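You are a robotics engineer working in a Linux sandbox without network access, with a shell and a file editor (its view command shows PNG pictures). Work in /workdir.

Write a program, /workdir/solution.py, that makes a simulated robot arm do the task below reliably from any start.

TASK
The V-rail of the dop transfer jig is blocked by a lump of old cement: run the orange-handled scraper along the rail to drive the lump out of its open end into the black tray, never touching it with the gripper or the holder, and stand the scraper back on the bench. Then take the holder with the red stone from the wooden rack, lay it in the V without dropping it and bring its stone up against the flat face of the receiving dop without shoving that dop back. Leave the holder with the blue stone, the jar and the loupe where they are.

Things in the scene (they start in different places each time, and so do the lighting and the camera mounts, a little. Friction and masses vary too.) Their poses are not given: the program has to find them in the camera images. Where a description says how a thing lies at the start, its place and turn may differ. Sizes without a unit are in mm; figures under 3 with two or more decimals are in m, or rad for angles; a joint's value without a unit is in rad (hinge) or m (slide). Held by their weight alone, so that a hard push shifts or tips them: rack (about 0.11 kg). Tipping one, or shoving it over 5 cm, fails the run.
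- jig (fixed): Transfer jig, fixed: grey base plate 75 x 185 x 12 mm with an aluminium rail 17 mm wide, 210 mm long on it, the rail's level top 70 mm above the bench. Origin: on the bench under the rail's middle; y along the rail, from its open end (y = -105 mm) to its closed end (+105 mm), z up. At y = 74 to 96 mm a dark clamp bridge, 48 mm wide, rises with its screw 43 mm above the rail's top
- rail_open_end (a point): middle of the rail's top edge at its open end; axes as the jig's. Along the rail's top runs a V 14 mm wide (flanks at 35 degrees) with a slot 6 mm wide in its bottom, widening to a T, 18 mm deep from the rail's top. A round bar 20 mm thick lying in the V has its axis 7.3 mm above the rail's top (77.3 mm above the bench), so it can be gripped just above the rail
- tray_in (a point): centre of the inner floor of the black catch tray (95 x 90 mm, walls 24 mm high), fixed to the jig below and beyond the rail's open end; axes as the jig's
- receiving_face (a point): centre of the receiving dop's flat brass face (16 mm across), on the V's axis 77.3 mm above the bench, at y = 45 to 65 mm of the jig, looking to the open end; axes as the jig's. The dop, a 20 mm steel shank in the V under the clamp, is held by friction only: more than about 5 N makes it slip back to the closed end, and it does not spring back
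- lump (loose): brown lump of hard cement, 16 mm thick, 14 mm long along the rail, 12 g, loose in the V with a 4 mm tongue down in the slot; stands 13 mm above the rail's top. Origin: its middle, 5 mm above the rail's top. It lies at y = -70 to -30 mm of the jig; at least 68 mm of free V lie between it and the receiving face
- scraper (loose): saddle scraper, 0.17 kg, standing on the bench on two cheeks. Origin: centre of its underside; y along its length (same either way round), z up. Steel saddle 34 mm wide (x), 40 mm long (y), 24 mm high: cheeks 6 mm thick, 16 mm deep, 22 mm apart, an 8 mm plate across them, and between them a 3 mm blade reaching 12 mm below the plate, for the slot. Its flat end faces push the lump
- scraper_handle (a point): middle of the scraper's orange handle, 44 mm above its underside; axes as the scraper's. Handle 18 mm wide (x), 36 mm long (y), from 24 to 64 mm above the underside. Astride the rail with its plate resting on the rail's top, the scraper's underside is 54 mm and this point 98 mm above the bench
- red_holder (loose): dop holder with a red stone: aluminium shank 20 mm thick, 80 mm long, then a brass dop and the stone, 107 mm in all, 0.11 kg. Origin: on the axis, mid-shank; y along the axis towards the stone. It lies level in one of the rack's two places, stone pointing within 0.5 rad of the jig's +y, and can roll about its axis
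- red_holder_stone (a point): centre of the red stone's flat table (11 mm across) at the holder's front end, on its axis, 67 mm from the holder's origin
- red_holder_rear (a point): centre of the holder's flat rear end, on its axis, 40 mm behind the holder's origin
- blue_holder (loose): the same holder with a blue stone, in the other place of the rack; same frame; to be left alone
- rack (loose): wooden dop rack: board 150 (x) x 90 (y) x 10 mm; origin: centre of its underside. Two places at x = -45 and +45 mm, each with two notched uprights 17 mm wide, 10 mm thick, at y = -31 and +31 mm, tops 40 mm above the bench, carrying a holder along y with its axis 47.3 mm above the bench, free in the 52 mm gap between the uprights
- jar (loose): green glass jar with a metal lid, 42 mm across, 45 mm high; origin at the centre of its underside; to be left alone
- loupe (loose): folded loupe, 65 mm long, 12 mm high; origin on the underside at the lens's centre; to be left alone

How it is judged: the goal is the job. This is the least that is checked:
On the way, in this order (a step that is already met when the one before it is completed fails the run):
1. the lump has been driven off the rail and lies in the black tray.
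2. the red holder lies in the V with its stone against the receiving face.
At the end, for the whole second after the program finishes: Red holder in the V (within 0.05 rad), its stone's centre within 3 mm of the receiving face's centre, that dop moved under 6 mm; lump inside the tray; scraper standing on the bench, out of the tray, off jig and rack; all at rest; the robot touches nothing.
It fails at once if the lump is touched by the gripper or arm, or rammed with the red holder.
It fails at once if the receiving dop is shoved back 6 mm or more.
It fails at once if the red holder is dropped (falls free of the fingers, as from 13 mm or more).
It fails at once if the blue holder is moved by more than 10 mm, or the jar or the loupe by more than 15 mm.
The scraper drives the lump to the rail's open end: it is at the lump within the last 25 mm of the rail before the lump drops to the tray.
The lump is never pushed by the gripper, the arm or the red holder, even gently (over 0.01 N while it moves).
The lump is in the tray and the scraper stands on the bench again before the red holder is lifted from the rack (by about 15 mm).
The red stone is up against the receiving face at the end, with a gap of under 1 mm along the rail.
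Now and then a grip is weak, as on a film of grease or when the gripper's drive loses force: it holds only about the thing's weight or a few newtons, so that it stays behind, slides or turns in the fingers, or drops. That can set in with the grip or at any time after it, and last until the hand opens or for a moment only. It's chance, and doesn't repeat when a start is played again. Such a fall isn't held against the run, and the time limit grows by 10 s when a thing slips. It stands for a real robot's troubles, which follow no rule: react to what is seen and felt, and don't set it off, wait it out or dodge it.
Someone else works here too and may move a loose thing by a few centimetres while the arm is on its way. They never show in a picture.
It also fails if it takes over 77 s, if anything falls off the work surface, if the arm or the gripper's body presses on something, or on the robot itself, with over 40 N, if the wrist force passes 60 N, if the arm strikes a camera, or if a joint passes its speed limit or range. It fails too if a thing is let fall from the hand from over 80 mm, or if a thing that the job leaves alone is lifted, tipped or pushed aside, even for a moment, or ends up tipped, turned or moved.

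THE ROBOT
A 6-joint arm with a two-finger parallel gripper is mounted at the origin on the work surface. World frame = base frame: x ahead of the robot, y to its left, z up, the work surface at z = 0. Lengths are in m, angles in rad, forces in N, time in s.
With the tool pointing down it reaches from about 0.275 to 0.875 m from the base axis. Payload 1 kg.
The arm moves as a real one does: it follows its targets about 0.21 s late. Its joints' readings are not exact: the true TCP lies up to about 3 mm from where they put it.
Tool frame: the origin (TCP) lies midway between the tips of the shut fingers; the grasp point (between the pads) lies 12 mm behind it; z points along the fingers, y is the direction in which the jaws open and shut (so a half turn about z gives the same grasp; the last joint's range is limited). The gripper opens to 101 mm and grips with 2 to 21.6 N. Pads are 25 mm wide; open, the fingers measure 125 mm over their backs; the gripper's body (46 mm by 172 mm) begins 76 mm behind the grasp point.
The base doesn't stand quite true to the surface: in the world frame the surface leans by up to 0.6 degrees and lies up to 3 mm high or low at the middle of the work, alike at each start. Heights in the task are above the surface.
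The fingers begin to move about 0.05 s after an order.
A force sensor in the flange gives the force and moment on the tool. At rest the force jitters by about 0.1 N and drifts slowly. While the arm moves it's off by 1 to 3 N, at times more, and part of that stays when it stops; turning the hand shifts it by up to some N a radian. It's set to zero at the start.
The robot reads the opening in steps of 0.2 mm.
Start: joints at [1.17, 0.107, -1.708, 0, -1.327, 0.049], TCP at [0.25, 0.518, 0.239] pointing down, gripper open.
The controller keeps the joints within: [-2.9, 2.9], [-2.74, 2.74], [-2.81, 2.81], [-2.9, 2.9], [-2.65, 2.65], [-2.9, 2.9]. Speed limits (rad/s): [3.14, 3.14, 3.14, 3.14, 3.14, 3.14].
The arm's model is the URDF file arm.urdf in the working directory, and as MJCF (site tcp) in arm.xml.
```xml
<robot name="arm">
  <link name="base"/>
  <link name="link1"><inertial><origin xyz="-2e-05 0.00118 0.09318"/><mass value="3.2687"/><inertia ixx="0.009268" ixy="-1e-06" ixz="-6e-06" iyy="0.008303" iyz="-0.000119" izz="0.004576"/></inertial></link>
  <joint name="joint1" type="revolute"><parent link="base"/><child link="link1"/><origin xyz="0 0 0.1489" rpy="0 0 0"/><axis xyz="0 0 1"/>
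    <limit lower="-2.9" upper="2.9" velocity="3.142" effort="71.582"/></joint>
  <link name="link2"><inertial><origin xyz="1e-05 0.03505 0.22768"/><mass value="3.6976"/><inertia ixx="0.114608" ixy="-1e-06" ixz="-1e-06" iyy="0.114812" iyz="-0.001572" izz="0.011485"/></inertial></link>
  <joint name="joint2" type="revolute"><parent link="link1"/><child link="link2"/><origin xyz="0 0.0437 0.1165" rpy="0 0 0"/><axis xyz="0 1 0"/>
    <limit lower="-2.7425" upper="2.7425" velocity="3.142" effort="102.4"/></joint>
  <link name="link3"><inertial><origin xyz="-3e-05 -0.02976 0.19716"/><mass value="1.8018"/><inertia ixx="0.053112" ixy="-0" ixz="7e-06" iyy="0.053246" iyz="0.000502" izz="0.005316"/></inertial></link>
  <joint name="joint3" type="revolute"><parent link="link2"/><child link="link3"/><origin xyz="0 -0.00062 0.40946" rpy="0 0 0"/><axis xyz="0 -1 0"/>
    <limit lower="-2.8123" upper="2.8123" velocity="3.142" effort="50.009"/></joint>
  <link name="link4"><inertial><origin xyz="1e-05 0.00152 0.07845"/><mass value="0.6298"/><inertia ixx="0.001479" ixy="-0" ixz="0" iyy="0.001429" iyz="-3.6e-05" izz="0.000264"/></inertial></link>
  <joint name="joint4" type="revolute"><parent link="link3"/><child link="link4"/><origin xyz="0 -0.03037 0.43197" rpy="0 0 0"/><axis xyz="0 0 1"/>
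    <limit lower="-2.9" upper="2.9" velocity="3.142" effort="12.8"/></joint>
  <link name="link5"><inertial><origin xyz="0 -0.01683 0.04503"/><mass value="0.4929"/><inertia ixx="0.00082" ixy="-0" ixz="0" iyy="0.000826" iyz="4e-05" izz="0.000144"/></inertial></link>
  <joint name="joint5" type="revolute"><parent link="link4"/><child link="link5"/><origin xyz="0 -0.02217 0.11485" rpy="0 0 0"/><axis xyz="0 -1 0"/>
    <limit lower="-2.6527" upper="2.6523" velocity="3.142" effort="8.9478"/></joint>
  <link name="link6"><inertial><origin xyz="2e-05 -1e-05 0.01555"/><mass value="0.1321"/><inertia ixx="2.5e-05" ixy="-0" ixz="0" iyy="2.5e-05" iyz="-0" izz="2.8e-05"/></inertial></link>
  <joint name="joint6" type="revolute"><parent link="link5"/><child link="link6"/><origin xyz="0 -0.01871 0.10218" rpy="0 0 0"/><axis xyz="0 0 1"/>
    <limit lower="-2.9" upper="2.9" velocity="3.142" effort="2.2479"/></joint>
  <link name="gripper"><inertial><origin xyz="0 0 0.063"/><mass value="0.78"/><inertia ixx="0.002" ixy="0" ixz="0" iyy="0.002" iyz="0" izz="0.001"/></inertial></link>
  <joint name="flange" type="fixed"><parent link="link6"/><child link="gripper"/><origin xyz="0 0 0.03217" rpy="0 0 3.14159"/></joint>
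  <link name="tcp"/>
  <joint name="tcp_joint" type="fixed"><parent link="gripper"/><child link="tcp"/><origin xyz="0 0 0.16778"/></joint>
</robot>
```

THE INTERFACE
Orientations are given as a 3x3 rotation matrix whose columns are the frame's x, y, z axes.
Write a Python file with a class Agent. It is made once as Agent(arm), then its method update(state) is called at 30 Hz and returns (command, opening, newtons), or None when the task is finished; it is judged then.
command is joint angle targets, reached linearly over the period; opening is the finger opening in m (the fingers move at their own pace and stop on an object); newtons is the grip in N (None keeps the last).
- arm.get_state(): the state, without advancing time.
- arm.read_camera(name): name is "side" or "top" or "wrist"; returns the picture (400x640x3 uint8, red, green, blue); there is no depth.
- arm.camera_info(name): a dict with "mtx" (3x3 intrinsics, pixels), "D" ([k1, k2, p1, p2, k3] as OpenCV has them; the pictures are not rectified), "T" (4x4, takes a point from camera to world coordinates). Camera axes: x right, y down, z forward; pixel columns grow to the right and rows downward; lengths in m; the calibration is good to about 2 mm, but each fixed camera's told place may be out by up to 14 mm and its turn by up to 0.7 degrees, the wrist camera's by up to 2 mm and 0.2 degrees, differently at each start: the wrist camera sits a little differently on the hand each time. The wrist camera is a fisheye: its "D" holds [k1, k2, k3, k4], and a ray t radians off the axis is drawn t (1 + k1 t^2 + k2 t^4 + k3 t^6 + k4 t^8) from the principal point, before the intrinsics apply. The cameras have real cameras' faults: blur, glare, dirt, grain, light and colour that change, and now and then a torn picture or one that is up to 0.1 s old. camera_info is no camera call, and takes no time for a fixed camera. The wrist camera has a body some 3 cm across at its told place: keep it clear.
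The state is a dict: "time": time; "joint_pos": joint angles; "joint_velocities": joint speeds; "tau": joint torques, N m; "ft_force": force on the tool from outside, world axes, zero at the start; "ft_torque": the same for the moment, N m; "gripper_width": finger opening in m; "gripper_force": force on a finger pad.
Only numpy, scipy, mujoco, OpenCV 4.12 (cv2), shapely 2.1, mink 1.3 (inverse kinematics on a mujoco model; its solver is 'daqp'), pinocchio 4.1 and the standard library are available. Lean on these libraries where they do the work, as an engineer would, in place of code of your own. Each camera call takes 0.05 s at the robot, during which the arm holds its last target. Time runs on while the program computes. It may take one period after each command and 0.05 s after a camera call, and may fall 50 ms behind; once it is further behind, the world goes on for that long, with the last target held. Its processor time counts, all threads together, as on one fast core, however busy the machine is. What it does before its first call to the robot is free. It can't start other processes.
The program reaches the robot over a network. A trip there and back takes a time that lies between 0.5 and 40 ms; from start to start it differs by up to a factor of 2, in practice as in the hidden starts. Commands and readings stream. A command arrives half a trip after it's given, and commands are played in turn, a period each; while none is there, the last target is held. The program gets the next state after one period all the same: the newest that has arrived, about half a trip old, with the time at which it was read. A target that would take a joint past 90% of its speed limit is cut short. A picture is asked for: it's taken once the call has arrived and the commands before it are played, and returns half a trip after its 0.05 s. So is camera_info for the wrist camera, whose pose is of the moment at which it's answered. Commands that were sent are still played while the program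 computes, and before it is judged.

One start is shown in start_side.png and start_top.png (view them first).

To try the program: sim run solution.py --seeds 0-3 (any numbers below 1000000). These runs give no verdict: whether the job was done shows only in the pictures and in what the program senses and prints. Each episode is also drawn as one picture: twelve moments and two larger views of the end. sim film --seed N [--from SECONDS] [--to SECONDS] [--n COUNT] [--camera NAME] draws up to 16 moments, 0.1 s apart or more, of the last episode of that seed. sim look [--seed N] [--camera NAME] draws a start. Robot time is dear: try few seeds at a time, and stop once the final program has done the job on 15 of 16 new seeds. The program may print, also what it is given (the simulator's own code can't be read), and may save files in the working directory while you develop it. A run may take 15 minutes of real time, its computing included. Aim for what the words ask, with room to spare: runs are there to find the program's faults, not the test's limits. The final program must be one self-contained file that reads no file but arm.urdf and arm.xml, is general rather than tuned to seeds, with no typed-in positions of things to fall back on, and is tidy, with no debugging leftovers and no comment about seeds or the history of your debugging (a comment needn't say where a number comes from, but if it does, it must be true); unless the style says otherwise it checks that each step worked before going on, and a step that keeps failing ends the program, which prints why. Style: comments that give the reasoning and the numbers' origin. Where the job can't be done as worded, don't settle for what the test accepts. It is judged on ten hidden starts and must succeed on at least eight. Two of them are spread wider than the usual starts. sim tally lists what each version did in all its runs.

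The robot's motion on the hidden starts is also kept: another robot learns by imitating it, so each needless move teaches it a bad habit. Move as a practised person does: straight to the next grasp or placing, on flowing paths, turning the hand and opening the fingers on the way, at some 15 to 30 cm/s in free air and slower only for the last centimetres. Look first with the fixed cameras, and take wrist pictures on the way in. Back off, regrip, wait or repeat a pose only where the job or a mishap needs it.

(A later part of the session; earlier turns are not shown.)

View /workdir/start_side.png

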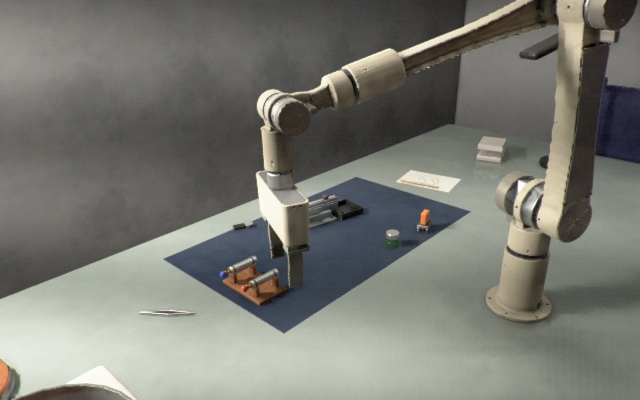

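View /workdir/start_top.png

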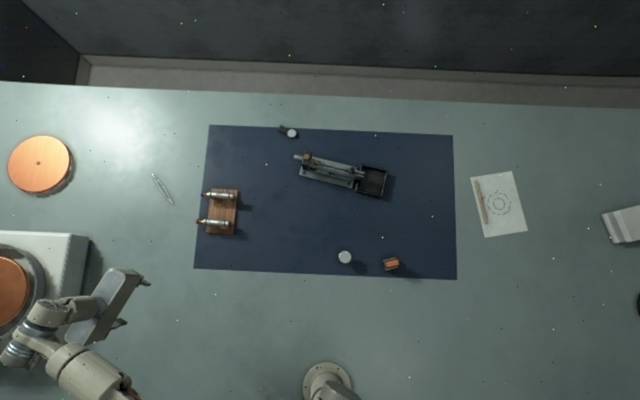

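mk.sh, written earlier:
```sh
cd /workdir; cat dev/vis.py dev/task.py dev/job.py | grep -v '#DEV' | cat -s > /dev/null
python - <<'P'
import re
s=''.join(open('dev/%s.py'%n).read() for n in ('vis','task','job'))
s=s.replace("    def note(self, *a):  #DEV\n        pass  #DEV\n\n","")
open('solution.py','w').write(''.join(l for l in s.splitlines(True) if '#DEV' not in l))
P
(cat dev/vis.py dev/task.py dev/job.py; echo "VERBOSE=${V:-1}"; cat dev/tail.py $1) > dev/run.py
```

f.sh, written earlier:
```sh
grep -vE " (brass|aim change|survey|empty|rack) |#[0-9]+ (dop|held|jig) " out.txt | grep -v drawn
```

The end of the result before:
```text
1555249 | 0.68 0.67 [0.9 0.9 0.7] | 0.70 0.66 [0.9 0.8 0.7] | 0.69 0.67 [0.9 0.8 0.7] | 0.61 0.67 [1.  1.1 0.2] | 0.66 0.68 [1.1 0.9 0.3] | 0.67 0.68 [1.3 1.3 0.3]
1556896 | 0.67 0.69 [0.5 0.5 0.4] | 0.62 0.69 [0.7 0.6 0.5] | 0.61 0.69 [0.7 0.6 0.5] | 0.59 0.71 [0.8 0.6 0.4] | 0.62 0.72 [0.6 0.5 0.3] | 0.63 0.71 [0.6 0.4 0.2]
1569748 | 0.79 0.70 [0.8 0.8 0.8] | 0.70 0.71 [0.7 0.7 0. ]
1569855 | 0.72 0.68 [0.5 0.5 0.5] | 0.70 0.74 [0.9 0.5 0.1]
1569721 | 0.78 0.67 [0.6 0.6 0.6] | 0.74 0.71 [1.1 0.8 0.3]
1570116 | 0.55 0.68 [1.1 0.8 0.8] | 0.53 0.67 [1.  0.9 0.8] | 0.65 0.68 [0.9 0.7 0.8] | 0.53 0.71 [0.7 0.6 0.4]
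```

```bash
cd /workdir; python - <<'E'
import sys; sys.path.insert(0,'dev'); from ed import edit
edit('dev/vis.py',
("import numpy as np\n","import numpy as np\nimport shapely\n"),
("RACKS = ",'''# Just the parts on either side of the contact, to measure the gap by.
DOP_HEAD = Model(DOP.parts[:1], (0, 0, 0), DOP.parts[1:], spacing=1.0)
HOLDER_NOSE = Model(HOLDER.parts[3:], (0, 0, 0), HOLDER.parts[:3], spacing=2.0)
JIG_FOOTPRINT = shapely.box(-37.5, -80, 37.5, 105) | shapely.box(TRAY_X[0], TRAY_Y[0], TRAY_X[1], TRAY_Y[1])
RACKS = '''))
edit('dev/job.py',
("    def __init__(self, name, model, spot, thickness","WORK_CENTRE",'''    def __init__(self, name, model, spot, grasp, top, rests):
        self.name, self.model = name, model
        self.spot = spot        # finds it roughly in a wrist picture
        self.grasp = grasp      # the tool's pose in the thing's frame
        self.top = top          # how far the thing reaches above the fingertips in that grasp
        self.rests = rests      # the ways it may lie after a fall, as poses over the bench
        self.pose = None        # where it was last seen or left


'''),
("OPEN = 48 * MM              # 14 mm to spare at each side of handle or shank\n","SPARE = 28 * MM             # the fingers open this much wider than what they take\n"),
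("spot_scraper, 18 * MM, ","spot_scraper, "),("spot_holder, 20 * MM, ","spot_holder, "),
("[shift(), shift(z=ASTRIDE)])","[shift(), shift(z=ASTRIDE), pose((0, 0, 20 * MM), (np.pi / 2, 0, 0)),\n                              pose((0, 0, 17 * MM), (0, np.pi / 2, 0))])"),
("reach 6 mm below","reach 6.5 mm below"),
("        self.slid = False                   # whether it has moved there since the grip\n","        self.slid = False                   # whether it has moved there since the grip\n        self.pinch = self.grip_quality = 0  # the opening at the grip, and how well the thing fitted then\n"),
('''        self.opening, self.grip = self.state["gripper_width"], FIRM
        self.forces = [np.zeros(3)]
''','''        self.opening = self.state["gripper_width"]
        self.states = [self.state]
'''),
('''        self.state = state
        self.forces.append(np.array(state["ft_force"]))
''','''        self.states.append(state)
'''),
("        self.state = arm.get_state()\n        self.motion","        self.states = [arm.get_state()]\n        self.motion"),
("        self.states = [self.state]\n",""),
("self.opening, self.grip\n","self.opening, FIRM\n"),("self.opening, self.grip = 0.0, FIRM","self.opening = 0.0"),
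("    def tool(self):",'''    @property
    def state(self):
        return self.states[-1]

    def force(self, readings):
        return np.mean([state["ft_force"] for state in self.states[-readings:]], 0)

    def tool(self):'''),
("        before = self.arm.get_state()\n","        blockers = [(PALM",'''        picture = self.arm.read_camera("wrist")
        after = self.arm.get_state()
        self.states.append(after)
        # The call returns 0.05 s after the picture is taken, which is typically 0.01 s old by then.
        times, joints = zip(*((state["time"], state["joint_pos"]) for state in self.states[-6:]))
        tool = self.motion.forward([np.interp(after["time"] - 0.06, times, joint) for joint in np.transpose(joints)])
'''),
("np.linalg.norm(np.mean(self.forces[-2:], 0)) > BUMP","np.linalg.norm(self.force(2)) > BUMP"),
("rest = np.mean(self.forces[-6:], 0)","rest = self.force(6)"),("(rest - np.mean(self.forces[-2:], 0))","(rest - self.force(2))"),
("        quality, T = fit(view, thing.model, guess, (0.005, 0.005, leeway, 0.004, 0.002, 0.1))\n",'''        upright = guess[2, :3] ** 2     # which of its own axes stands upright
        spread = np.r_[0.005 + (leeway - 0.005) * upright, 0.003 + 0.1 * upright]
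        quality, T = fit(view, thing.model, guess, spread)
'''),
("brown > 3","brown > 5      # an empty tray gives up to 4"),
("    def grasping(self, thing):","    def head_for",'''    def toppled(self, thing):
        return thing is self.scraper and thing.pose[2, 2] < 0.7

    def thickness(self, thing):
        """Between the pads. A scraper that has fallen on its side is taken by the handle's length."""
        if thing is self.holder:
            return 2 * SHANK_RADIUS
        return 36 * MM if abs(thing.pose[2, 0]) > 0.7 else 18 * MM

    def grasping(self, thing):
        """The hand that grasps the thing where it lies."""
        if self.toppled(thing):
            # Leaning 45 degrees over the handle's end, so as to lean 45 the other way once it stands.
            x, y, _ = thing.pose[:3, 2]
            return hand_at(shift(*apply(thing.pose, (0, 0, 46 * MM))) @ turn(np.arctan2(x, -y)) @ DOWN
                           @ pose(rotvec=(0, np.pi / 4, 0)))
        if thing is self.scraper and thing.pose[:3, 1] @ self.jig[:3, 1] < 0:
            thing.pose = thing.pose @ turn(np.pi)       # it is the same either way round
        return hand_at(thing.pose @ thing.grasp @ shift(y=-self.squint)) * (1, 1, 1, 1, 0)

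    def carrying(self, T, hand=None):
        """The hand that brings the held thing to pose T; if `hand` is given, turned as that one.
        It tilts only for a thing that sits clearly aslant, and never so far as to near the clamp."""
        if hand is None:
            hand = hand_at(T @ inv(self.in_hand))
            hand[4] = np.clip(hand[4], -0.6, 0.6) * (abs(hand[4]) > 0.06)
        return hand + np.r_[T[:3, 3] - (tool_pose(hand) @ self.in_hand)[:3, 3], 0, 0]

'''),
('''        if (yield from self.feel(-UP, 7.0, 4 * MM)):
''','''        if (yield from self.feel(-UP, 7.0, 4 * MM)) and self.hand()[2] > goal[2] + 4 * MM:
'''),
("abs(self.pinch - thing.thickness)","abs(self.pinch - self.thickness(thing))"),
("        guess = shift(y=self.squint) @ inv(thing.grasp)\n","        self.grip_quality, T",'''        guess = inv(view.tool) @ thing.pose
        across = max(guess[:3, :3].T, key=lambda axis: abs(axis[1]))
        guess[:3, :3] = pose(rotvec=np.cross(across, (0, np.sign(across[1]), 0)))[:3, :3] @ guess[:3, :3]
        guess[1, 3] = self.squint
'''),
("self.held, None, OPEN","self.held, None, self.pinch + SPARE"),("> thing.thickness + 6 * MM","> self.pinch + 6 * MM"),
("        if high > 5 * MM:","        # A miss stops it higher: the blade on a flank by 9 mm, the cheeks on the rail by 16.\n        if high > 7 * MM:"),
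("        if high > (15 if self.slid else 6) * MM:","        if high > (15 if self.slid else 7) * MM:"),
("    def is_parked(self):","        self.motion.move(at_height(self.motion.goal, TRAVEL_HEIGHT), ramp=0.3)\n        yield from self.find_rack",'''    def stand_up(self):
        """Turns a scraper that was picked up lying onto its cheeks, at its old place. The camera
        comes low in this, so it is turned away from the jig."""
        hand = hand_at(shift(*self.stand[:3, 3]) @ turn(yaw_of(self.jig) + np.pi) @ DOWN)
        hand[4] = -np.pi / 4
        goal = self.carrying(self.stand, hand)
        yield from self.head_for(goal)
        yield from self.until(0.3)
        yield from self.touch_down(goal, 0.15)
        yield from self.release()
        self.scraper.pose = shift(*self.stand[:3, 3]) @ turn(yaw_of(self.scraper.pose))

    def is_parked(self):
        T = inv(self.jig) @ self.scraper.pose
        corners = apply(T, np.array([(-17, -20, 0), (17, -20, 0), (17, 20, 0), (-17, 20, 0)]) * MM)
        return T[2, 2] > 0.99 and T[2, 3] < 8 * MM and not JIG_FOOTPRINT.intersects(shapely.Polygon(corners[:, :2] / MM))

    def fetch_scraper(self):
        self.opening = self.thickness(self.scraper) + SPARE
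        yield from self.head_for(self.grasping(self.scraper))
        if not self.faces:
            yield from self.pass_by(-0.02)
            view = self.wrist_view()
            yield from self.sight_jig(view, afresh=True)
            self.note('empty', richest(view, self.jig, (-43, 44), (TRAY_Y[0] + 4, TRAY_Y[1] - 4), 10 * MM, (9, 9), brownness)[0], richest(view, self.jig, (-5, 6), (-112, 30), RAIL_TOP + 7 * MM, (9, 9), brownness)[0])  #DEV
        yield from self.pick(self.scraper)
        if self.stand is None or self.is_parked():
            self.stand = shift(*self.scraper.pose[:3, 3]) @ turn(yaw_of(self.scraper.pose))

    def clear_rail(self):
        while self.held or not (self.scraped and self.is_parked()):
            if not self.held:
                yield from self.fetch_scraper()
            if abs(self.motion.goal[4]) > 0.7:
                yield from self.stand_up()
                continue
            if not self.scraped:
                yield from self.scrape()
            yield from self.park()
            break

'''),
("        yield from self.head_for(self.grasping(self.holder))\n        view = self.wrist_view()","        self.opening = self.thickness(self.holder) + SPARE\n        yield from self.head_for(self.grasping(self.holder))\n        view = self.wrist_view()"),
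("            # The picture tells the gap to about","    def mount_holder",'''            # The picture tells the gap to 0.4 mm. If it tells nothing, pushing on is the worse risk.
            if gap is None or gap < (1.2 if touched else 0.4) * MM:
                return

    def sight_gap(self, view, guess):
        """The gap between stone and face, both from the one picture; None if they don't show."""
        dop = yield from self.sight_jig(view)
        if dop is None:
            return None
        yield
        quality, T = fit(view, HOLDER, guess, (0.002, 0.003, 0.002, 0.01, 0.002, 0.003 if self.held else 0.01))
        if quality < 0.45:
            return None
        self.holder.pose = T
        yield
        # Both lie on the V's axis, so only their places along it are left to find.
        spread = (0.001, 0.002, 3e-4, 1e-3, 1e-3, 1e-3)
        _, head = fit(view, DOP_HEAD, dop, spread, 3.0, [(CLAMP, self.jig)])
        _, nose = fit(view, HOLDER_NOSE, dop @ shift(y=offset(dop, T)[1]), spread, 3.0)
        # Measured so, a stone that touches the face reads 0.4 mm on average.
        gap = -offset(head, nose)[1] - STONE_AHEAD - 0.4 * MM
        self.note('gap', quality, gap * 1e3, offset(dop, T @ shift(y=STONE_AHEAD)) * 1e3)  #DEV
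        return gap

'''),
("gap < 0.8 * MM and","gap < 0.7 * MM and"),
("            self.opening = OPEN\n            yield from self.pause","            self.opening = max(self.opening, 20 * MM + SPARE)\n            yield from self.pause"),
("        if self.held is self.scraper and self.slid:","        if self.held is self.scraper and self.slid and not self.toppled(thing):"),
)
edit('dev/tail.py',("s.opening, s.grip","s.opening, 0"))
E
cat > dev/drop.py <<'E'


_A2 = Agent
import json
class Agent(_A2):
    """Opens the fingers for a moment some time after a grip, to see the recovery."""
    def __init__(s, arm):
        super().__init__(arm); plan = json.load(open('dev/plan.json'))
        key = min(plan, key=lambda k: abs(float(k) - arm.camera_info('top')['T'][0, 3]))
        s.what, s.delay, s.ticks = plan[key]; s.t0 = None; print('DROP', plan[key])
    def update(s, st):
        r = super().update(st)
        if r is None: return r
        if s.held and s.held.name == s.what and s.t0 is None: s.t0 = st['time']
        if s.t0 and st['time'] > s.t0 + s.delay and s.ticks > 0:
            s.ticks -= 1; s.note('OPENING'); return r[0], s.pinch + .002, r[2]
        return r
E
python - <<'E'
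import pickle,json
k={}
for s,f in zip((1,2,3,4,5,6),('1555249','1556896','1569748','1569855','1569721','1570116')):
    k[s]=float(pickle.load(open('data/r_%s.pkl'%f,'rb'))[0][0]['T'][0,3])
json.dump(k,open('dev/keys.json','w')); print(k)
E
cat > dev/plan.py <<'E'
import json,sys
k=json.load(open('dev/keys.json')); p=eval(sys.argv[1]); json.dump({k[str(s)]:v for s,v in p.items()},open('dev/plan.json','w'))
E
python dev/plan.py "{3:('scraper',1.5,6),4:('scraper',6.5,6),5:('red holder',1.3,5),6:('red holder',2.4,5)}"; sh dev/mk.sh dev/drop.py;  sim run dev/run.py --seeds 3-6 > out.txt; sh dev/f.sh | grep -v OPEN
```

```text
{1: 0.3181771009332742, 2: 0.3366098533095786, 3: 0.3487092070789493, 4: 0.32087379533487265, 5: 0.33229120506301474, 6: 0.35591470664310554}
seed 3: ran (28.59 s)
  peaks (forces smoothed over 0.04 s; joint_speed as a share of its limit): {'wrist_N': 26.0, 'joint_speed': 0.71}; upsets: ['scraper was moved 25 mm at 2.9 s']
  printed:
    DROP ['scraper', 1.5, 6]
    4.01 #2 scraper 0.61 [ 486.7 -238.4    0.3][ 0  1 22]
    5.01 #3 scraper 0.72 [ 484.9 -231.2   -1. ][  0   0 -44]
    6.21 #3 grip 17.96 20.00
    6.28 #4 in hand 0.78 [-1.2  0.6 -1. ][3 0 0]
    At 8.1 s the scraper slipped out of the fingers.
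    8.97 #6 seek 0.24 [477.9  50.1 109.9][  1 -37 -32]
    9.03 #6 seek 0.50 [432.1  16.9  -7.5][ -191   -34 -1529]
    9.10 #6 seek 0.27 [455.2  31.5  54.5][ -37   23 -159]
    9.17 #6 seek 0.32 [491.5  29.1  60.7][ 1545   206 -1600]
    9.23 #6 seek 0.45 [388.6   4.2  -2.7][-2122  1489 -1973]
    10.50 #7 seek 0.57 [444.6  13.2  64.3][ 12 113  79]
    10.67 #7 seek 0.62 [435.3  18.3 -20.5][-14 -18  24]
    10.83 #7 seek 0.36 [442.9  19.9  25.8][ -20  -27 -346]
    11.00 #7 seek 0.33 [491.   24.9  78.6][ 1622  -348 -1437]
    11.17 #7 seek 0.47 [389.2  13.8  -1.7][-2343  1502 -2234]
    12.37 #8 scraper 0.25 [439.1  15.9 -20.5][ -15  -18 -678]
    12.67 #9 scraper 0.33 [437.1  16.2 -20.7][   -8   -22 -1055]
    12.80 #10 scraper 0.36 [438.4  15.8 -20.8][   -6   -22 -1150]
    12.93 #11 scraper 0.35 [438.5  16.  -20.9][   -6   -23 -1145]
    13.07 #12 scraper 0.30 [438.1  16.8 -20.6][   -8   -21 -1059]
    13.20 #13 scraper 0.31 [437.2  16.7 -20.6][  -10   -21 -1007]
    13.32 #14 scraper 0.32 [437.4  16.4 -20.6][   -9   -21 -1052]
    13.46 #15 scraper 0.32 [437.4  16.5 -20.5][   -9   -21 -1039]
    At 13.5 s the wrist camera doesn't show what was expected.
    14.32 #16 seek 0.43 [435.9  12.8 -23.1][-105  -43 -384]
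    14.39 #16 seek 0.57 [440.5   8.2 -34.8][   20   -39 -1461]
    14.46 #16 seek 0.33 [435.3  25.   32.7][ -63  -40 -349]
    14.53 #16 seek 0.32 [483.8  17.2   3.5][ 1529   625 -1527]
    14.59 #16 seek 0.36 [484.3  15.7  -1. ][  813  1559 -2250]
    14.72 #17 scraper 0.57 [440.8   8.  -35.4][   27   -36 -1453]
    17.19 #18 scraper 0.29 [438.   19.2 -35.4][  24  -38 -583]
    17.32 #19 scraper 0.27 [437.3  17.5 -35.4][   28   -36 -2284]
    17.46 #20 scraper 0.26 [437.5  16.5 -35.4][   29   -36 -2219]
    17.59 #21 scraper 0.27 [437.3  16.4 -35.4][   29   -36 -2224]
    17.73 #22 scraper 0.26 [437.4  16.5 -35.3][   29   -35 -2233]
    17.85 #23 scraper 0.25 [437.5  17.  -35.3][   27   -38 -2229]
    17.98 #24 scraper 0.25 [436.8  17.5 -35.4][   27   -36 -2256]
    At 18.0 s the wrist camera doesn't show what was expected.
    19.22 #25 seek 0.27 [435.8  18.4 -37.6][ -38   -6 -752]
    19.28 #25 seek 0.56 [431.3  20.2 -37.4][ 7 19 76]
    19.35 #25 seek 0.31 [460.3  18.1  39.8][ 4 12 68]
    19.42 #25 seek 0.55 [446.1 -24.2  25. ][ 1714   283 -3007]
    19.48 #25 seek 0.65 [433.3 -24.6   2.8][1535 1342 3086]
    19.62 #26 scraper 0.59 [432.8 -25.    3.5][ 1622  1341 -3124]
    22.28 #27 scraper 0.52 [442.  -30.3   5.8][ 1681  1342 -3013]
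    23.01 #28 scraper 0.52 [439.5 -30.7   6.8][ 1752  1345 -2972]
    At 23.7 s the fingers came down on something at the scraper.
    25.01 #29 seek 0.80 [445.2 -27.5  12.1][ 2584  1477 -2048]
    25.07 #29 seek 0.58 [439.6  15.5 -33.5][  52  -63 1646]
    25.14 #29 seek 0.36 [445.3  22.8  37.9][   22   -31 -2685]
    25.21 #29 seek 0.36 [399.2  -4.2 -14.6][1568 -336 1927]
    25.27 #29 seek 0.78 [446.7 -27.5  11.7][-2822  1489 -1142]
    25.41 #30 scraper 0.80 [445.1 -27.6  12.2][ 2653  1477 -1979]
    26.54 #31 scraper 0.71 [445.2 -28.4  13. ][ 2656  1477 -1978]
    At 27.3 s the fingers came down on something at the scraper.
    Giving up at 27.3 s: 5 tries with the scraper have failed
    data/r_1591109.pkl
seed 4: ran (32.32 s)
  peaks (forces smoothed over 0.04 s; joint_speed as a share of its limit): {'wrist_N': 5.7, 'joint_speed': 0.33}
  printed:
    DROP ['scraper', 6.5, 6]
    3.70 #2 scraper 0.70 [ 355.8 -220.2   -1.6][-1 -2 16]
    4.62 #3 scraper 0.72 [ 356.2 -221.4   -2.4][-1 -4 16]
    5.79 #3 grip 17.96 19.90
    5.85 #4 in hand 0.79 [-1.2 -0.2 -2.1][1 0 0]
    10.04 #7 touch True [1.4 0.1 0.8 0.4 0.4]
    At 12.6 s the scraper slipped out of the fingers.
    13.50 #8 seek 0.55 [559.2 -39.2  52.9][  40  -35 -160]
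    13.57 #8 seek 0.51 [570.4 -64.1  -2.1][ -33   31 2804]
    13.63 #8 seek 0.75 [558.9 -43.5  49.3][  14   27 2963]
    13.70 #8 seek 0.54 [589.3 -35.   17.9][1563   -7 -452]
    13.77 #8 seek 0.39 [619.9 -92.8 -21. ][-1818  1498  1117]
    14.30 #9 scraper 0.76 [558.1 -42.6  50.8][ -15  -24 -193]
    14.53 #10 scraper 0.73 [557.7 -44.3  50.2][ -16  -21 -181]
    15.67 #10 grip 17.96 19.90
    15.72 #11 in hand 0.78 [-1.3  0.4  0.7][-13  -1   0]
    16.88 #12 lump 19.01 [  -8. -119.   10.]
    18.48 #12 touch True [ 0.9 -0.6 -0.7 -0.2 -1.3]
    18.95 #14 scraper 0.70 [ 358.  -222.2   -2.4][ 0 -1 31]
    18.95 #14 lump 15.74 [   4. -114.   10.]
    21.24 #15 red holder 0.67 [349.9 282.9  45.5][  0   0 256]
    22.20 #16 red holder 0.75 [350.7 283.6  41.4][ -1   0 259]
    23.23 #16 grip 19.49 20.00
    23.30 #17 in hand 0.71 [-1.   0.2 -2.1][-1  0  1]
    25.73 #19 slid? 0.76 [ -0.   -0.8  -4.7 -29.6  -0.    0.3]
    27.52 #20 touch True [ 0.3 -0.1  2.   1.7 -0.4]
    28.55 #20 grip 19.49 20.00
    28.62 #21 in hand 0.71 [-1.1  0.6  1.8][-1  0  1]
    29.92 #22 gap 0.68 0.05 [-0.1  0.   1.8 -1.8 -2.8  3.3]
    29.92 #22 face True
    31.01 #23 gap 0.74 -0.46 [ 0.1 -0.  -0.7  0.7 -0.9  3.1]
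    Done: the lump is in the tray and the red stone is against the receiving face.
    data/r_1591411.pkl
seed 5: ran (32.97 s)
  peaks (forces smoothed over 0.04 s; joint_speed as a share of its limit): {'wrist_N': 37.16, 'joint_speed': 0.26}
  printed:
    DROP ['red holder', 1.3, 5]
    3.70 #2 scraper 0.71 [ 460.1 -188.7   -0.6][   0    0 -198]
    4.63 #3 scraper 0.74 [ 459.7 -187.2   -1.8][   0    0 -212]
    5.83 #3 grip 17.96 20.00
    5.89 #4 in hand 0.69 [-0.6 -0.4 -2.8][2 0 1]
    9.89 #7 touch True [ 0.1 -0.1 -1.5 -0.  -0.1]
    12.72 #8 lump 12.54 [  11. -119.   10.]
    14.46 #8 touch True [ 1.1 -0.4 -2.3  0.3 -0.4]
    14.93 #10 scraper 0.73 [ 462.5 -187.7   -1.8][   1    1 -208]
    14.93 #10 lump 13.55 [  17. -116.   10.]
    17.02 #11 red holder 0.69 [458.8 264.7  46.6][ 0  0 60]
    17.98 #12 red holder 0.74 [459.2 266.9  46.3][ 0  0 62]
    19.05 #12 grip 19.49 20.00
    19.11 #13 in hand 0.67 [-0.5 -0.4 -2.2][ 0  0 -1]
    At 20.7 s the red holder slipped out of the fingers.
    21.57 #14 seek 0.29 [614.2 129.1 132. ][ -24    1 -154]
    21.61 #14 seek 0.62 [647.7 134.3   5.5][ -3   1 -49]
    21.64 #14 seek 0.63 [647.6 134.3   6. ][ -1   0 -50]
    21.68 #14 seek 0.43 [634.9 136.3  37.6][ -53    2 -167]
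    21.71 #14 seek 0.29 [629.4 135.9  66.3][ -32    5 -124]
    22.41 #15 red holder 0.65 [660.4 142.    3.8][ -2   0 -48]
    At 23.2 s the hand ran into something.
    24.18 #16 seek 0.72 [646.8 133.8   5.7][-14  -1 -41]
    24.21 #16 seek 0.71 [646.9 133.9   5.9][-12  -1 -41]
    24.24 #16 seek 0.72 [646.9 134.1   6.8][-10  -1 -40]
    24.27 #16 seek 0.49 [640.4 138.4  28.7][ -70   -1 -158]
    24.31 #16 seek 0.34 [644.5 141.2  59.8][ -3   6 -77]
    24.44 #17 red holder 0.68 [646.7 133.9   6.2][-10  -1 -44]
    25.63 #18 red holder 0.60 [647.4 134.2   9.7][-10  -1 -39]
    At 25.9 s the fingers came down on something at the red holder.
    27.07 #19 seek 0.70 [646.3 133.6   6.3][-14   0 -38]
    27.10 #19 seek 0.70 [646.3 133.7   6.5][ -9   1 -38]
    27.13 #19 seek 0.70 [646.3 133.8   7. ][ -7   1 -38]
    27.17 #19 seek 0.48 [639.2 138.1  31.1][ -52    0 -156]
    27.20 #19 seek 0.30 [635.2 139.4  74.4][ -16   -1 -212]
    27.32 #20 red holder 0.69 [646.7 134.1   5.9][-10   1 -43]
    28.52 #21 red holder 0.59 [647.6 133.7   7.7][-10   1 -39]
    At 28.7 s the fingers came down on something at the red holder.
    29.93 #22 seek 0.67 [646.8 134.1   7.5][-18   3 -51]
    29.96 #22 seek 0.67 [646.8 134.2   7.6][-14   2 -51]
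    29.99 #22 seek 0.67 [646.7 134.3   8.2][-12   3 -51]
    30.02 #22 seek 0.46 [639.3 138.3  31.7][ -50    1 -177]
    30.06 #22 seek 0.32 [635.7 139.6  65.8][ -43   -1 -227]
    30.19 #23 red holder 0.68 [646.9 133.9   5.9][-18   3 -43]
    31.39 #24 red holder 0.60 [647.4 134.    8.8][-17   3 -41]
    At 31.7 s the fingers came down on something at the red holder.
    Giving up at 31.7 s: 5 tries with the red holder have failed
    data/r_1591343.pkl
seed 6: ran (36.17 s)
  peaks (forces smoothed over 0.04 s; joint_speed as a share of its limit): {'wrist_N': 4.87, 'joint_speed': 0.29}
  printed:
    DROP ['red holder', 2.4, 5]
    3.77 #2 scraper 0.72 [ 481.3 -194.2   -0.7][ 0 -2 16]
    4.71 #3 scraper 0.76 [ 482.1 -195.8   -0.1][ 0 -3 24]
    5.88 #3 grip 17.96 19.89
    5.94 #4 in hand 0.75 [-0.5 -0.  -0.7][2 0 1]
    9.74 #7 touch True [ 1.1  0.   0.4  0.3 -0.2]
    12.51 #8 lump 7.25 [  27. -169.   10.]
    14.07 #8 touch True [ 0.3 -0.1 -0.1  0.1 -0.3]
    14.54 #10 scraper 0.75 [ 483.2 -196.     0.5][ 1 -1 33]
    14.54 #10 lump 8.76 [  29. -114.   10.]
    16.84 #11 red holder 0.67 [449.5 306.7  48.6][   0    0 -131]
    17.77 #12 red holder 0.67 [449.6 306.6  43.3][   1    0 -137]
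    18.84 #12 grip 19.49 20.00
    18.91 #13 in hand 0.69 [-0.5  0.8 -0.8][0 0 2]
    At 21.6 s the red holder slipped out of the fingers.
    22.43 #15 seek 0.42 [ 663.2 -128.5  129.7][12  0 55]
    22.47 #15 seek 0.51 [693.7 -50.1  79.4][  -6    1 2624]
    23.70 #16 seek 0.48 [ 509.1 -212.6  144.7][  -1   -1 -274]
    23.73 #16 seek 0.44 [ 429.7 -253.2   11. ][ -17   -1 -841]
    23.77 #16 seek 0.43 [ 434.8 -248.    21.1][   1    0 -819]
    23.80 #16 seek 0.43 [ 442.5 -237.1   40.5][  17    0 -815]
    23.83 #16 seek 0.43 [ 457.5 -224.1   73.9][ -17    2 -773]
    At 23.8 s the red holder is nowhere to be seen.
    24.70 #17 seek 0.56 [ 668.3 -166.9  140. ][-19  -1 119]
    At 26.4 s the wrist camera doesn't show what was expected.
    27.26 #26 seek 0.47 [ 542.8 -207.   142.2][ -16    0 -112]
    28.46 #27 seek 0.52 [ 533.8 -239.   156.5][-23   0 -34]
    28.49 #27 seek 0.46 [ 423.  -230.9    5.1][  27    0 -910]
    28.52 #27 seek 0.46 [ 437.6 -234.7   23.7][   2   -2 -721]
    28.56 #27 seek 0.45 [ 454.7 -229.7   64.2][ -17    0 -702]
    28.59 #27 seek 0.46 [ 460.  -219.2   87.6][ -19    2 -931]
    29.86 #28 red holder 0.45 [ 476.6 -227.6  158.5][ -23    0 -647]
    30.18 #29 red holder 0.43 [ 470.2 -224.2  161.3][ -23    0 -625]
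    30.32 #30 red holder 0.45 [ 472.2 -225.3  162.1][ -23   -1 -663]
    30.45 #31 red holder 0.48 [ 485.9 -230.2  160.7][ -23    1 -310]
    31.52 #32 red holder 0.47 [ 457.8 -222.1  161.4][ -23    2 -598]
    32.35 #33 red holder 0.43 [ 483.6 -229.5  168.2][-23   2  -5]
    32.48 #34 red holder 0.44 [ 483.6 -228.6  172.4][-23   2  -4]
    32.62 #35 red holder 0.43 [ 482.  -232.3  168. ][-23   1 -38]
    At 32.6 s the wrist camera doesn't show what was expected.
    33.48 #36 seek 0.46 [ 466.1 -228.4  163.3][ -15    2 -373]
    33.52 #36 seek 0.46 [ 492.3 -247.3   24.5][-16  -1 353]
    33.55 #36 seek 0.46 [ 508.3 -238.4   29.7][  0   0 628]
    33.58 #36 seek 0.44 [ 510.  -234.3   56.5][ -7   1 603]
    33.62 #36 seek 0.47 [ 509.9 -232.6   85.2][-29  -2 478]
    34.75 #37 seek 0.46 [664.3 -77.3  10.9][    4     0 -3101]
    34.78 #37 seek 0.47 [657.4 -80.1  25.5][    3     0 -3113]
    34.82 #37 seek 0.50 [648.1 -83.5  47.5][    3     0 -3137]
    34.85 #37 seek 0.44 [631.5 -88.1  77.6][    1     0 -3130]
    At 34.9 s the red holder is nowhere to be seen.
    Giving up at 34.9 s: 5 tries with the red holder have failed
    data/r_1591972.pkl
4 run
```

```bash
cd /workdir; grep -A8 "23.30 #17" out.txt; cat > dev/multi.py <<'E'
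import sys,pickle; sys.path.insert(0,'dev'); from ov import *
ims=[]
for a in sys.argv[1:]:
    f,ks=a.split(':'); P=pickle.load(open('data/r_%s.pkl'%f,'rb'))[0]
    for i in map(int,ks.split(',')):
        im=(255*(P[i]['im'][...,::-1]/255)**.75).astype(np.uint8).copy(); cv2.putText(im,'%s #%d %.1f'%(f,i,P[i]['after']['time']),(5,20),0,.6,(0,255,0),2); ims.append(im)
sheet(ims,3)
E
python dev/multi.py 1591109:6,7,30 1591343:14,15,18 1591972:15,16,37 1591411:17,18,19
```

View /workdir/m.png

```text
    23.30 #17 in hand 0.71 [-1.   0.2 -2.1][-1  0  1]
    25.33 #18 held 0.74 0.27 [-1.  -0.2 -2.6][-2  0  2]
    25.40 #18 jig [0.44, 0.44] [580.6  57.3  -9. ][  -2   -2 -166]
    25.62 #19 held 0.73 2.58 [-1.1  0.1 -5.7][-4  0  2]
    25.73 #19 slid? 0.76 [ -0.   -0.8  -4.7 -29.6  -0.    0.3]
    25.79 #19 jig [0.78, 0.78] [575.7  57.7  -5.4][  -1    2 -187]
    25.82 #19 dop 0.78 56.57
    26.55 #20 held 0.75 0.07 [-1.1 -0.6 -6.9][-30   0   2]
    26.58 #20 jig [0.77] [576.3  58.   -4.6][   0    2 -186]
```

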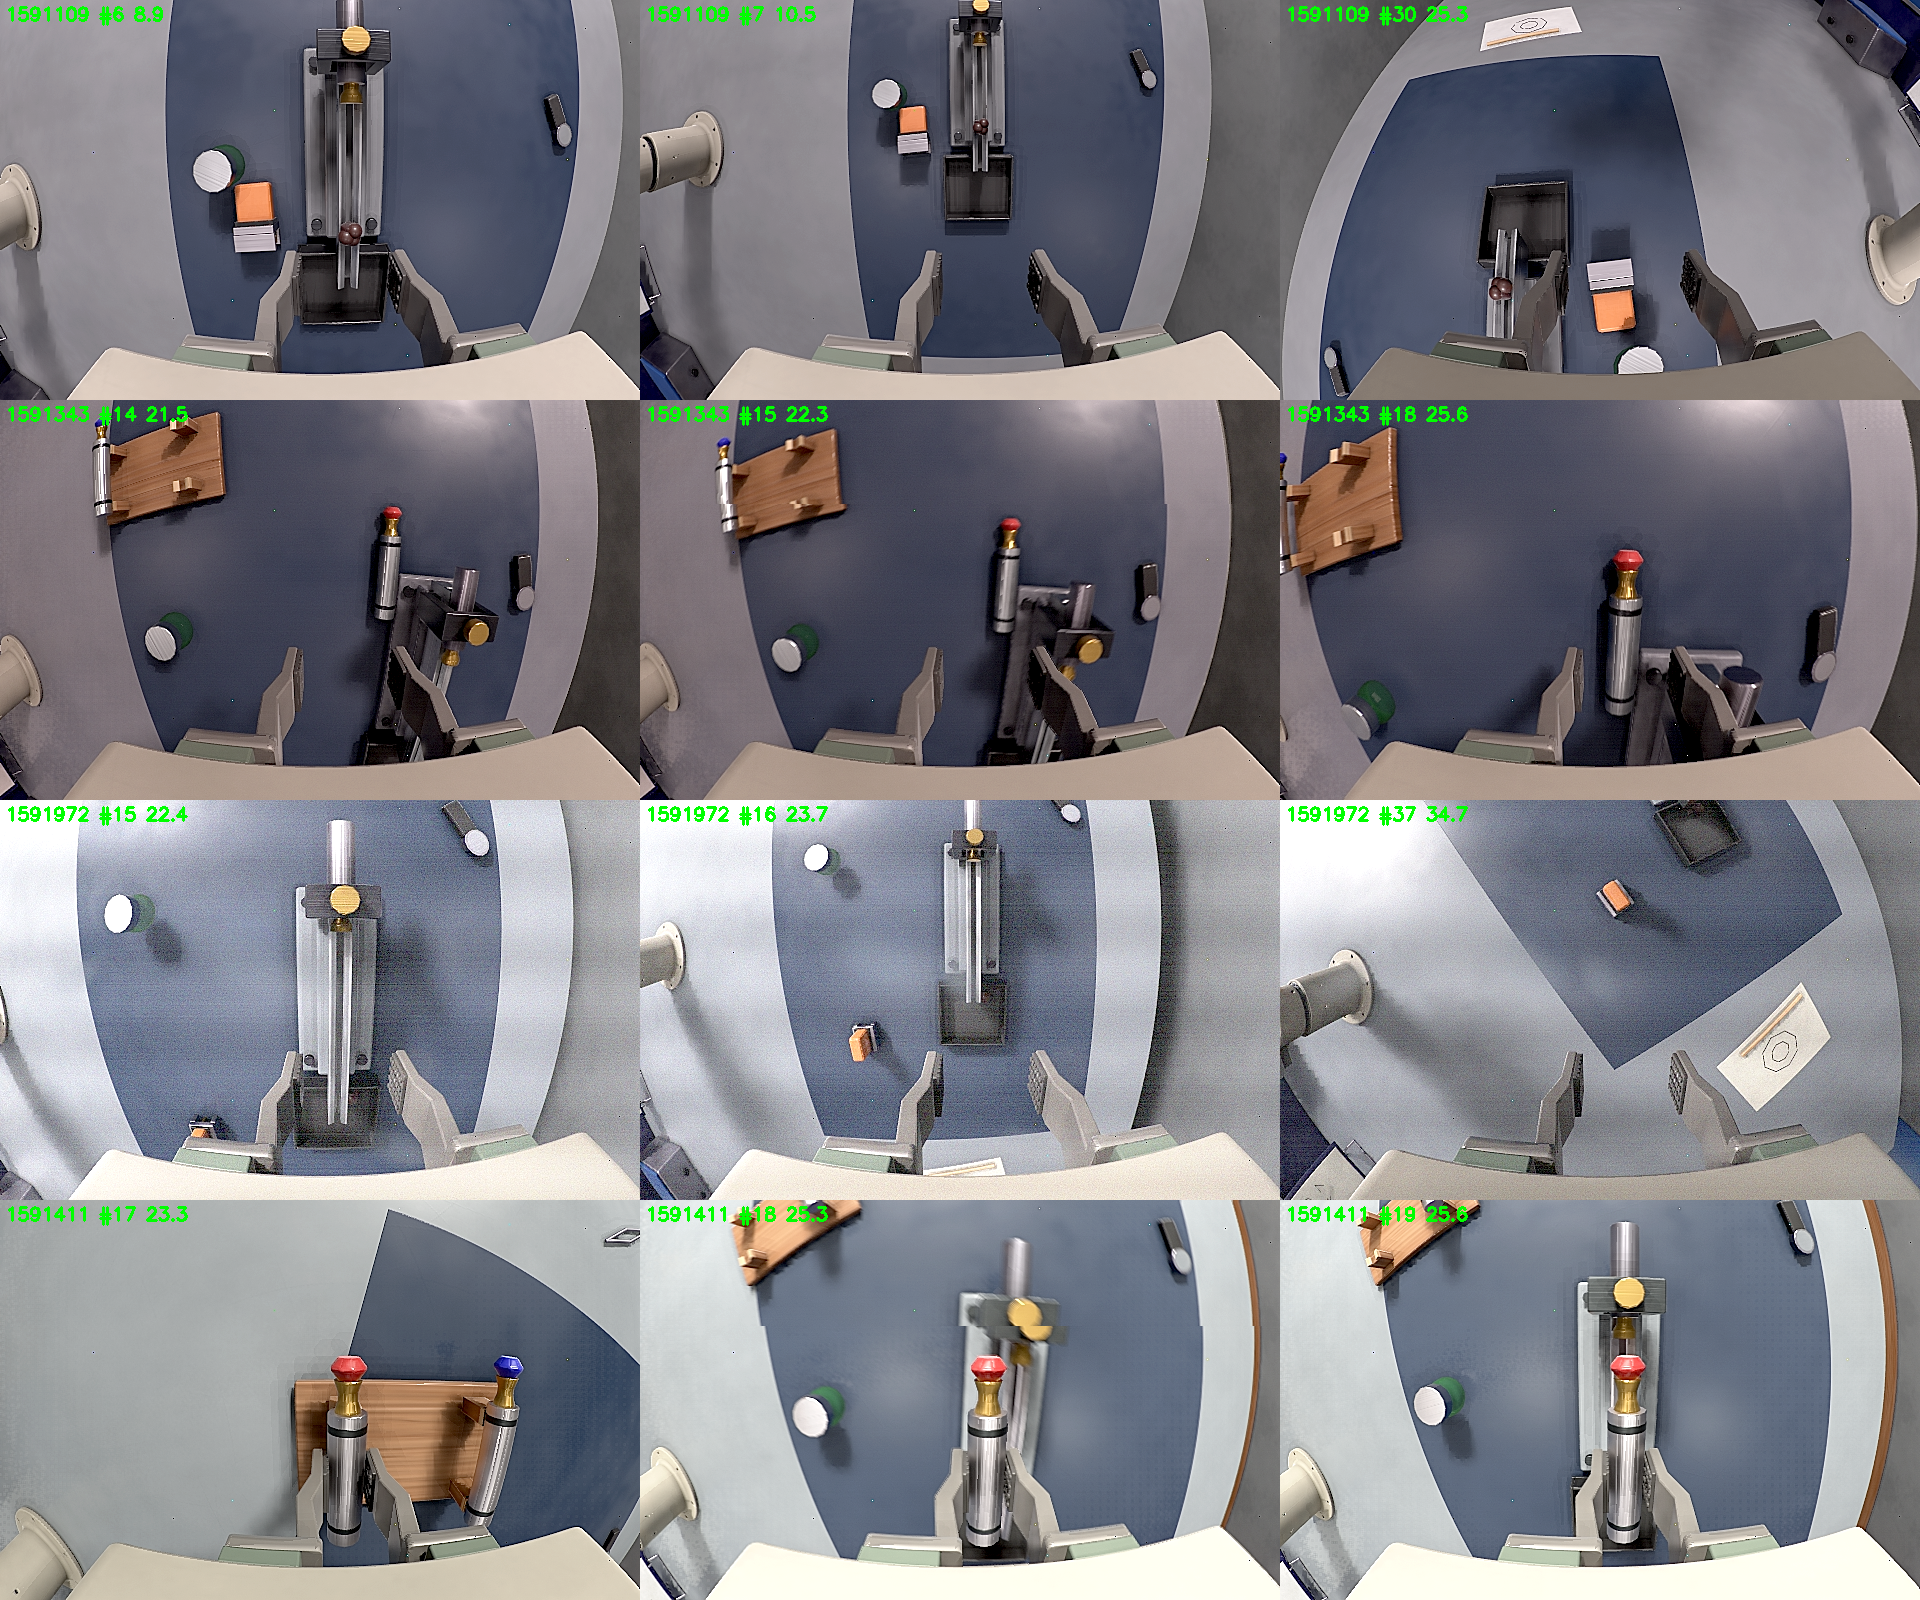

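```bash
cd /workdir; sh dev/mk.sh;  sim run dev/run.py --seeds 7-14 > out.txt; cat > dev/g.sh <<'E'
grep -E "^seed.*ran|^seed.*:|peaks| At |Giv|Done|slid\?|touch|gap|face|data/|Trace|Error|rail is" out.txt | grep -v drawn
E
sh dev/g.sh
```

```text
seed 7: ran (28.37 s)
  peaks (forces smoothed over 0.04 s; joint_speed as a share of its limit): {'wrist_N': 6.64, 'joint_speed': 0.25}
    10.44 #7 touch True [ 1.5 -0.1  0.2  0.5 -0.1]
    14.88 #8 touch True [ 1.  -0.6  0.1  0.1 -0.9]
    24.34 #15 touch True [ 0.2 -0.3  1.3 -0.9 -0.2]
    25.98 #16 gap 0.70 0.92 [-0.5 -0.2  2.4 -3.2 -1.7  1.4]
    25.98 #16 face True
    27.07 #17 gap 0.68 -0.29 [ 0.2  0.1 -0.9  3.6  0.5  1.6]
    Done: the lump is in the tray and the red stone is against the receiving face.
    data/r_1601049.pkl
seed 8: ran (28.62 s)
  peaks (forces smoothed over 0.04 s; joint_speed as a share of its limit): {'wrist_N': 5.98, 'joint_speed': 0.28}; upsets: ['scraper was moved 16 mm at 3.3 s']
    10.88 #7 touch True [ 1.   0.3 -1.1  0.4  0.1]
    16.15 #8 touch True [ 1.1 -0.6  0.3  0.4 -0.7]
    24.68 #15 touch True [ 0.1  0.1  0.7  0.5 -0.1]
    26.21 #16 gap 0.71 0.35 [-0.5 -0.8  1.8 -2.8 -0.   1.4]
    26.21 #16 face True
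    27.30 #17 gap 0.77 -0.17 [ 0.1 -0.5 -0.4  2.   1.6  3.2]
    Done: the lump is in the tray and the red stone is against the receiving face.
    data/r_1601151.pkl
seed 9: ran (28.22 s)
  peaks (forces smoothed over 0.04 s; joint_speed as a share of its limit): {'wrist_N': 6.54, 'joint_speed': 0.27}; upsets: ['scraper was moved 22 mm at 3.4 s']
    10.58 #7 touch True [ 1.4  0.  -1.9  0.4 -0.6]
    15.58 #8 touch True [ 1.1 -0.9 -1.3  0.3 -0.3]
    24.40 #15 touch True [ 0.5 -0.1  2.4  0.3 -0.5]
    25.82 #16 gap 0.70 0.76 [-0.1 -1.   0.7  3.4 -0.7  4.4]
    25.82 #16 face True
    26.92 #17 gap 0.71 -0.03 [ 0.3 -0.2 -0.1  3.7 -0.1  3.8]
    Done: the lump is in the tray and the red stone is against the receiving face.
    data/r_1601285.pkl
seed 10: ran (29.03 s)
  peaks (forces smoothed over 0.04 s; joint_speed as a share of its limit): {'wrist_N': 6.22, 'joint_speed': 0.28}
    10.79 #8 touch True [1.2 0.1 0.1 0.3 0.4]
    15.72 #9 touch True [ 1.2 -0.7 -1.   0.3 -1. ]
    25.02 #17 touch True [ 0.2  0.1  0.5  0.1 -0.2]
    26.62 #18 gap 0.73 0.34 [-0.6 -0.2  0.6 -4.8  0.4  3.1]
    26.62 #18 face True
    27.72 #19 gap 0.74 -0.01 [ 0.1  0.2 -1.8 -0.8  1.1  2.6]
    Done: the lump is in the tray and the red stone is against the receiving face.
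    data/r_1600984.pkl
seed 11: ran (30.67 s)
  peaks (forces smoothed over 0.04 s; joint_speed as a share of its limit): {'wrist_N': 6.8, 'joint_speed': 0.26}
    10.02 #7 touch True [ 1.1 -0.2  0.9  0.4 -0.2]
    14.05 #8 touch True [ 1.  -0.6  0.1  0.1 -1. ]
    At 18.6 s the wrist camera doesn't show what was expected.
    26.73 #24 touch True [ 0.  -0.1  2.4  0.1 -0.2]
    28.26 #25 gap 0.69 0.37 [ -0.2  -0.2   1.1 -10.2  -0.2   1.5]
    28.26 #25 face True
    29.36 #26 gap 0.75 -0.21 [ 0.1 -0.2 -1.7 -7.2  0.9  1.4]
    Done: the lump is in the tray and the red stone is against the receiving face.
    data/r_1605368.pkl
seed 12: ran (27.17 s)
  peaks (forces smoothed over 0.04 s; joint_speed as a share of its limit): {'wrist_N': 6.82, 'joint_speed': 0.23}
    9.96 #7 touch True [1.4 0.2 1.  0.6 0. ]
    14.12 #8 touch True [ 1.1 -0.5  0.6  0.4 -0.5]
    23.27 #15 touch True [ 1.  -0.2  2.4  2.6 -0.4]
    24.77 #16 gap 0.71 0.29 [-0.6  0.1  1.6  0.9 -1.1 -3.8]
    24.77 #16 face True
    25.86 #17 gap 0.71 -0.32 [ 0.2  0.3 -0.2  5.9 -0.9  0.4]
    Done: the lump is in the tray and the red stone is against the receiving face.
    data/r_1604962.pkl
seed 13: ran (28.42 s)
  peaks (forces smoothed over 0.04 s; joint_speed as a share of its limit): {'wrist_N': 3.95, 'joint_speed': 0.25}; upsets: ['scraper was moved 32 mm at 2.8 s']
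    10.29 #7 touch True [ 1.   0.1 -1.3  0.2  0.2]
    14.79 #8 touch True [ 1.  -0.4  0.1  0.1 -0.7]
    24.41 #15 touch True [-0.1  0.1 -0.   0.6 -0. ]
    26.01 #16 gap 0.70 0.69 [ 0.   0.   1.7 -2.3 -0.2  2.2]
    26.01 #16 face True
    27.11 #17 gap 0.72 0.03 [ 0.5  0.1 -0.8  0.7  1.1 -2. ]
    Done: the lump is in the tray and the red stone is against the receiving face.
    data/r_1605216.pkl
seed 14: ran (28.32 s)
  peaks (forces smoothed over 0.04 s; joint_speed as a share of its limit): {'wrist_N': 5.71, 'joint_speed': 0.27}
    10.51 #7 touch True [ 1.   0.1 -0.7  0.3 -0.2]
    15.28 #8 touch True [ 0.2 -0.1 -0.  -0.  -0.1]
    24.38 #15 touch True [ 0.6  0.1  0.6  2.2 -0.3]
    25.91 #16 gap 0.71 0.48 [-0.1 -0.3  0.4 -0.6 -1.1  0.9]
    25.91 #16 face True
    27.01 #17 gap 0.75 0.12 [ 0.4 -0.2 -0.8  4.3 -0.1  2.1]
    Done: the lump is in the tray and the red stone is against the receiving face.
    data/r_1605425.pkl
```

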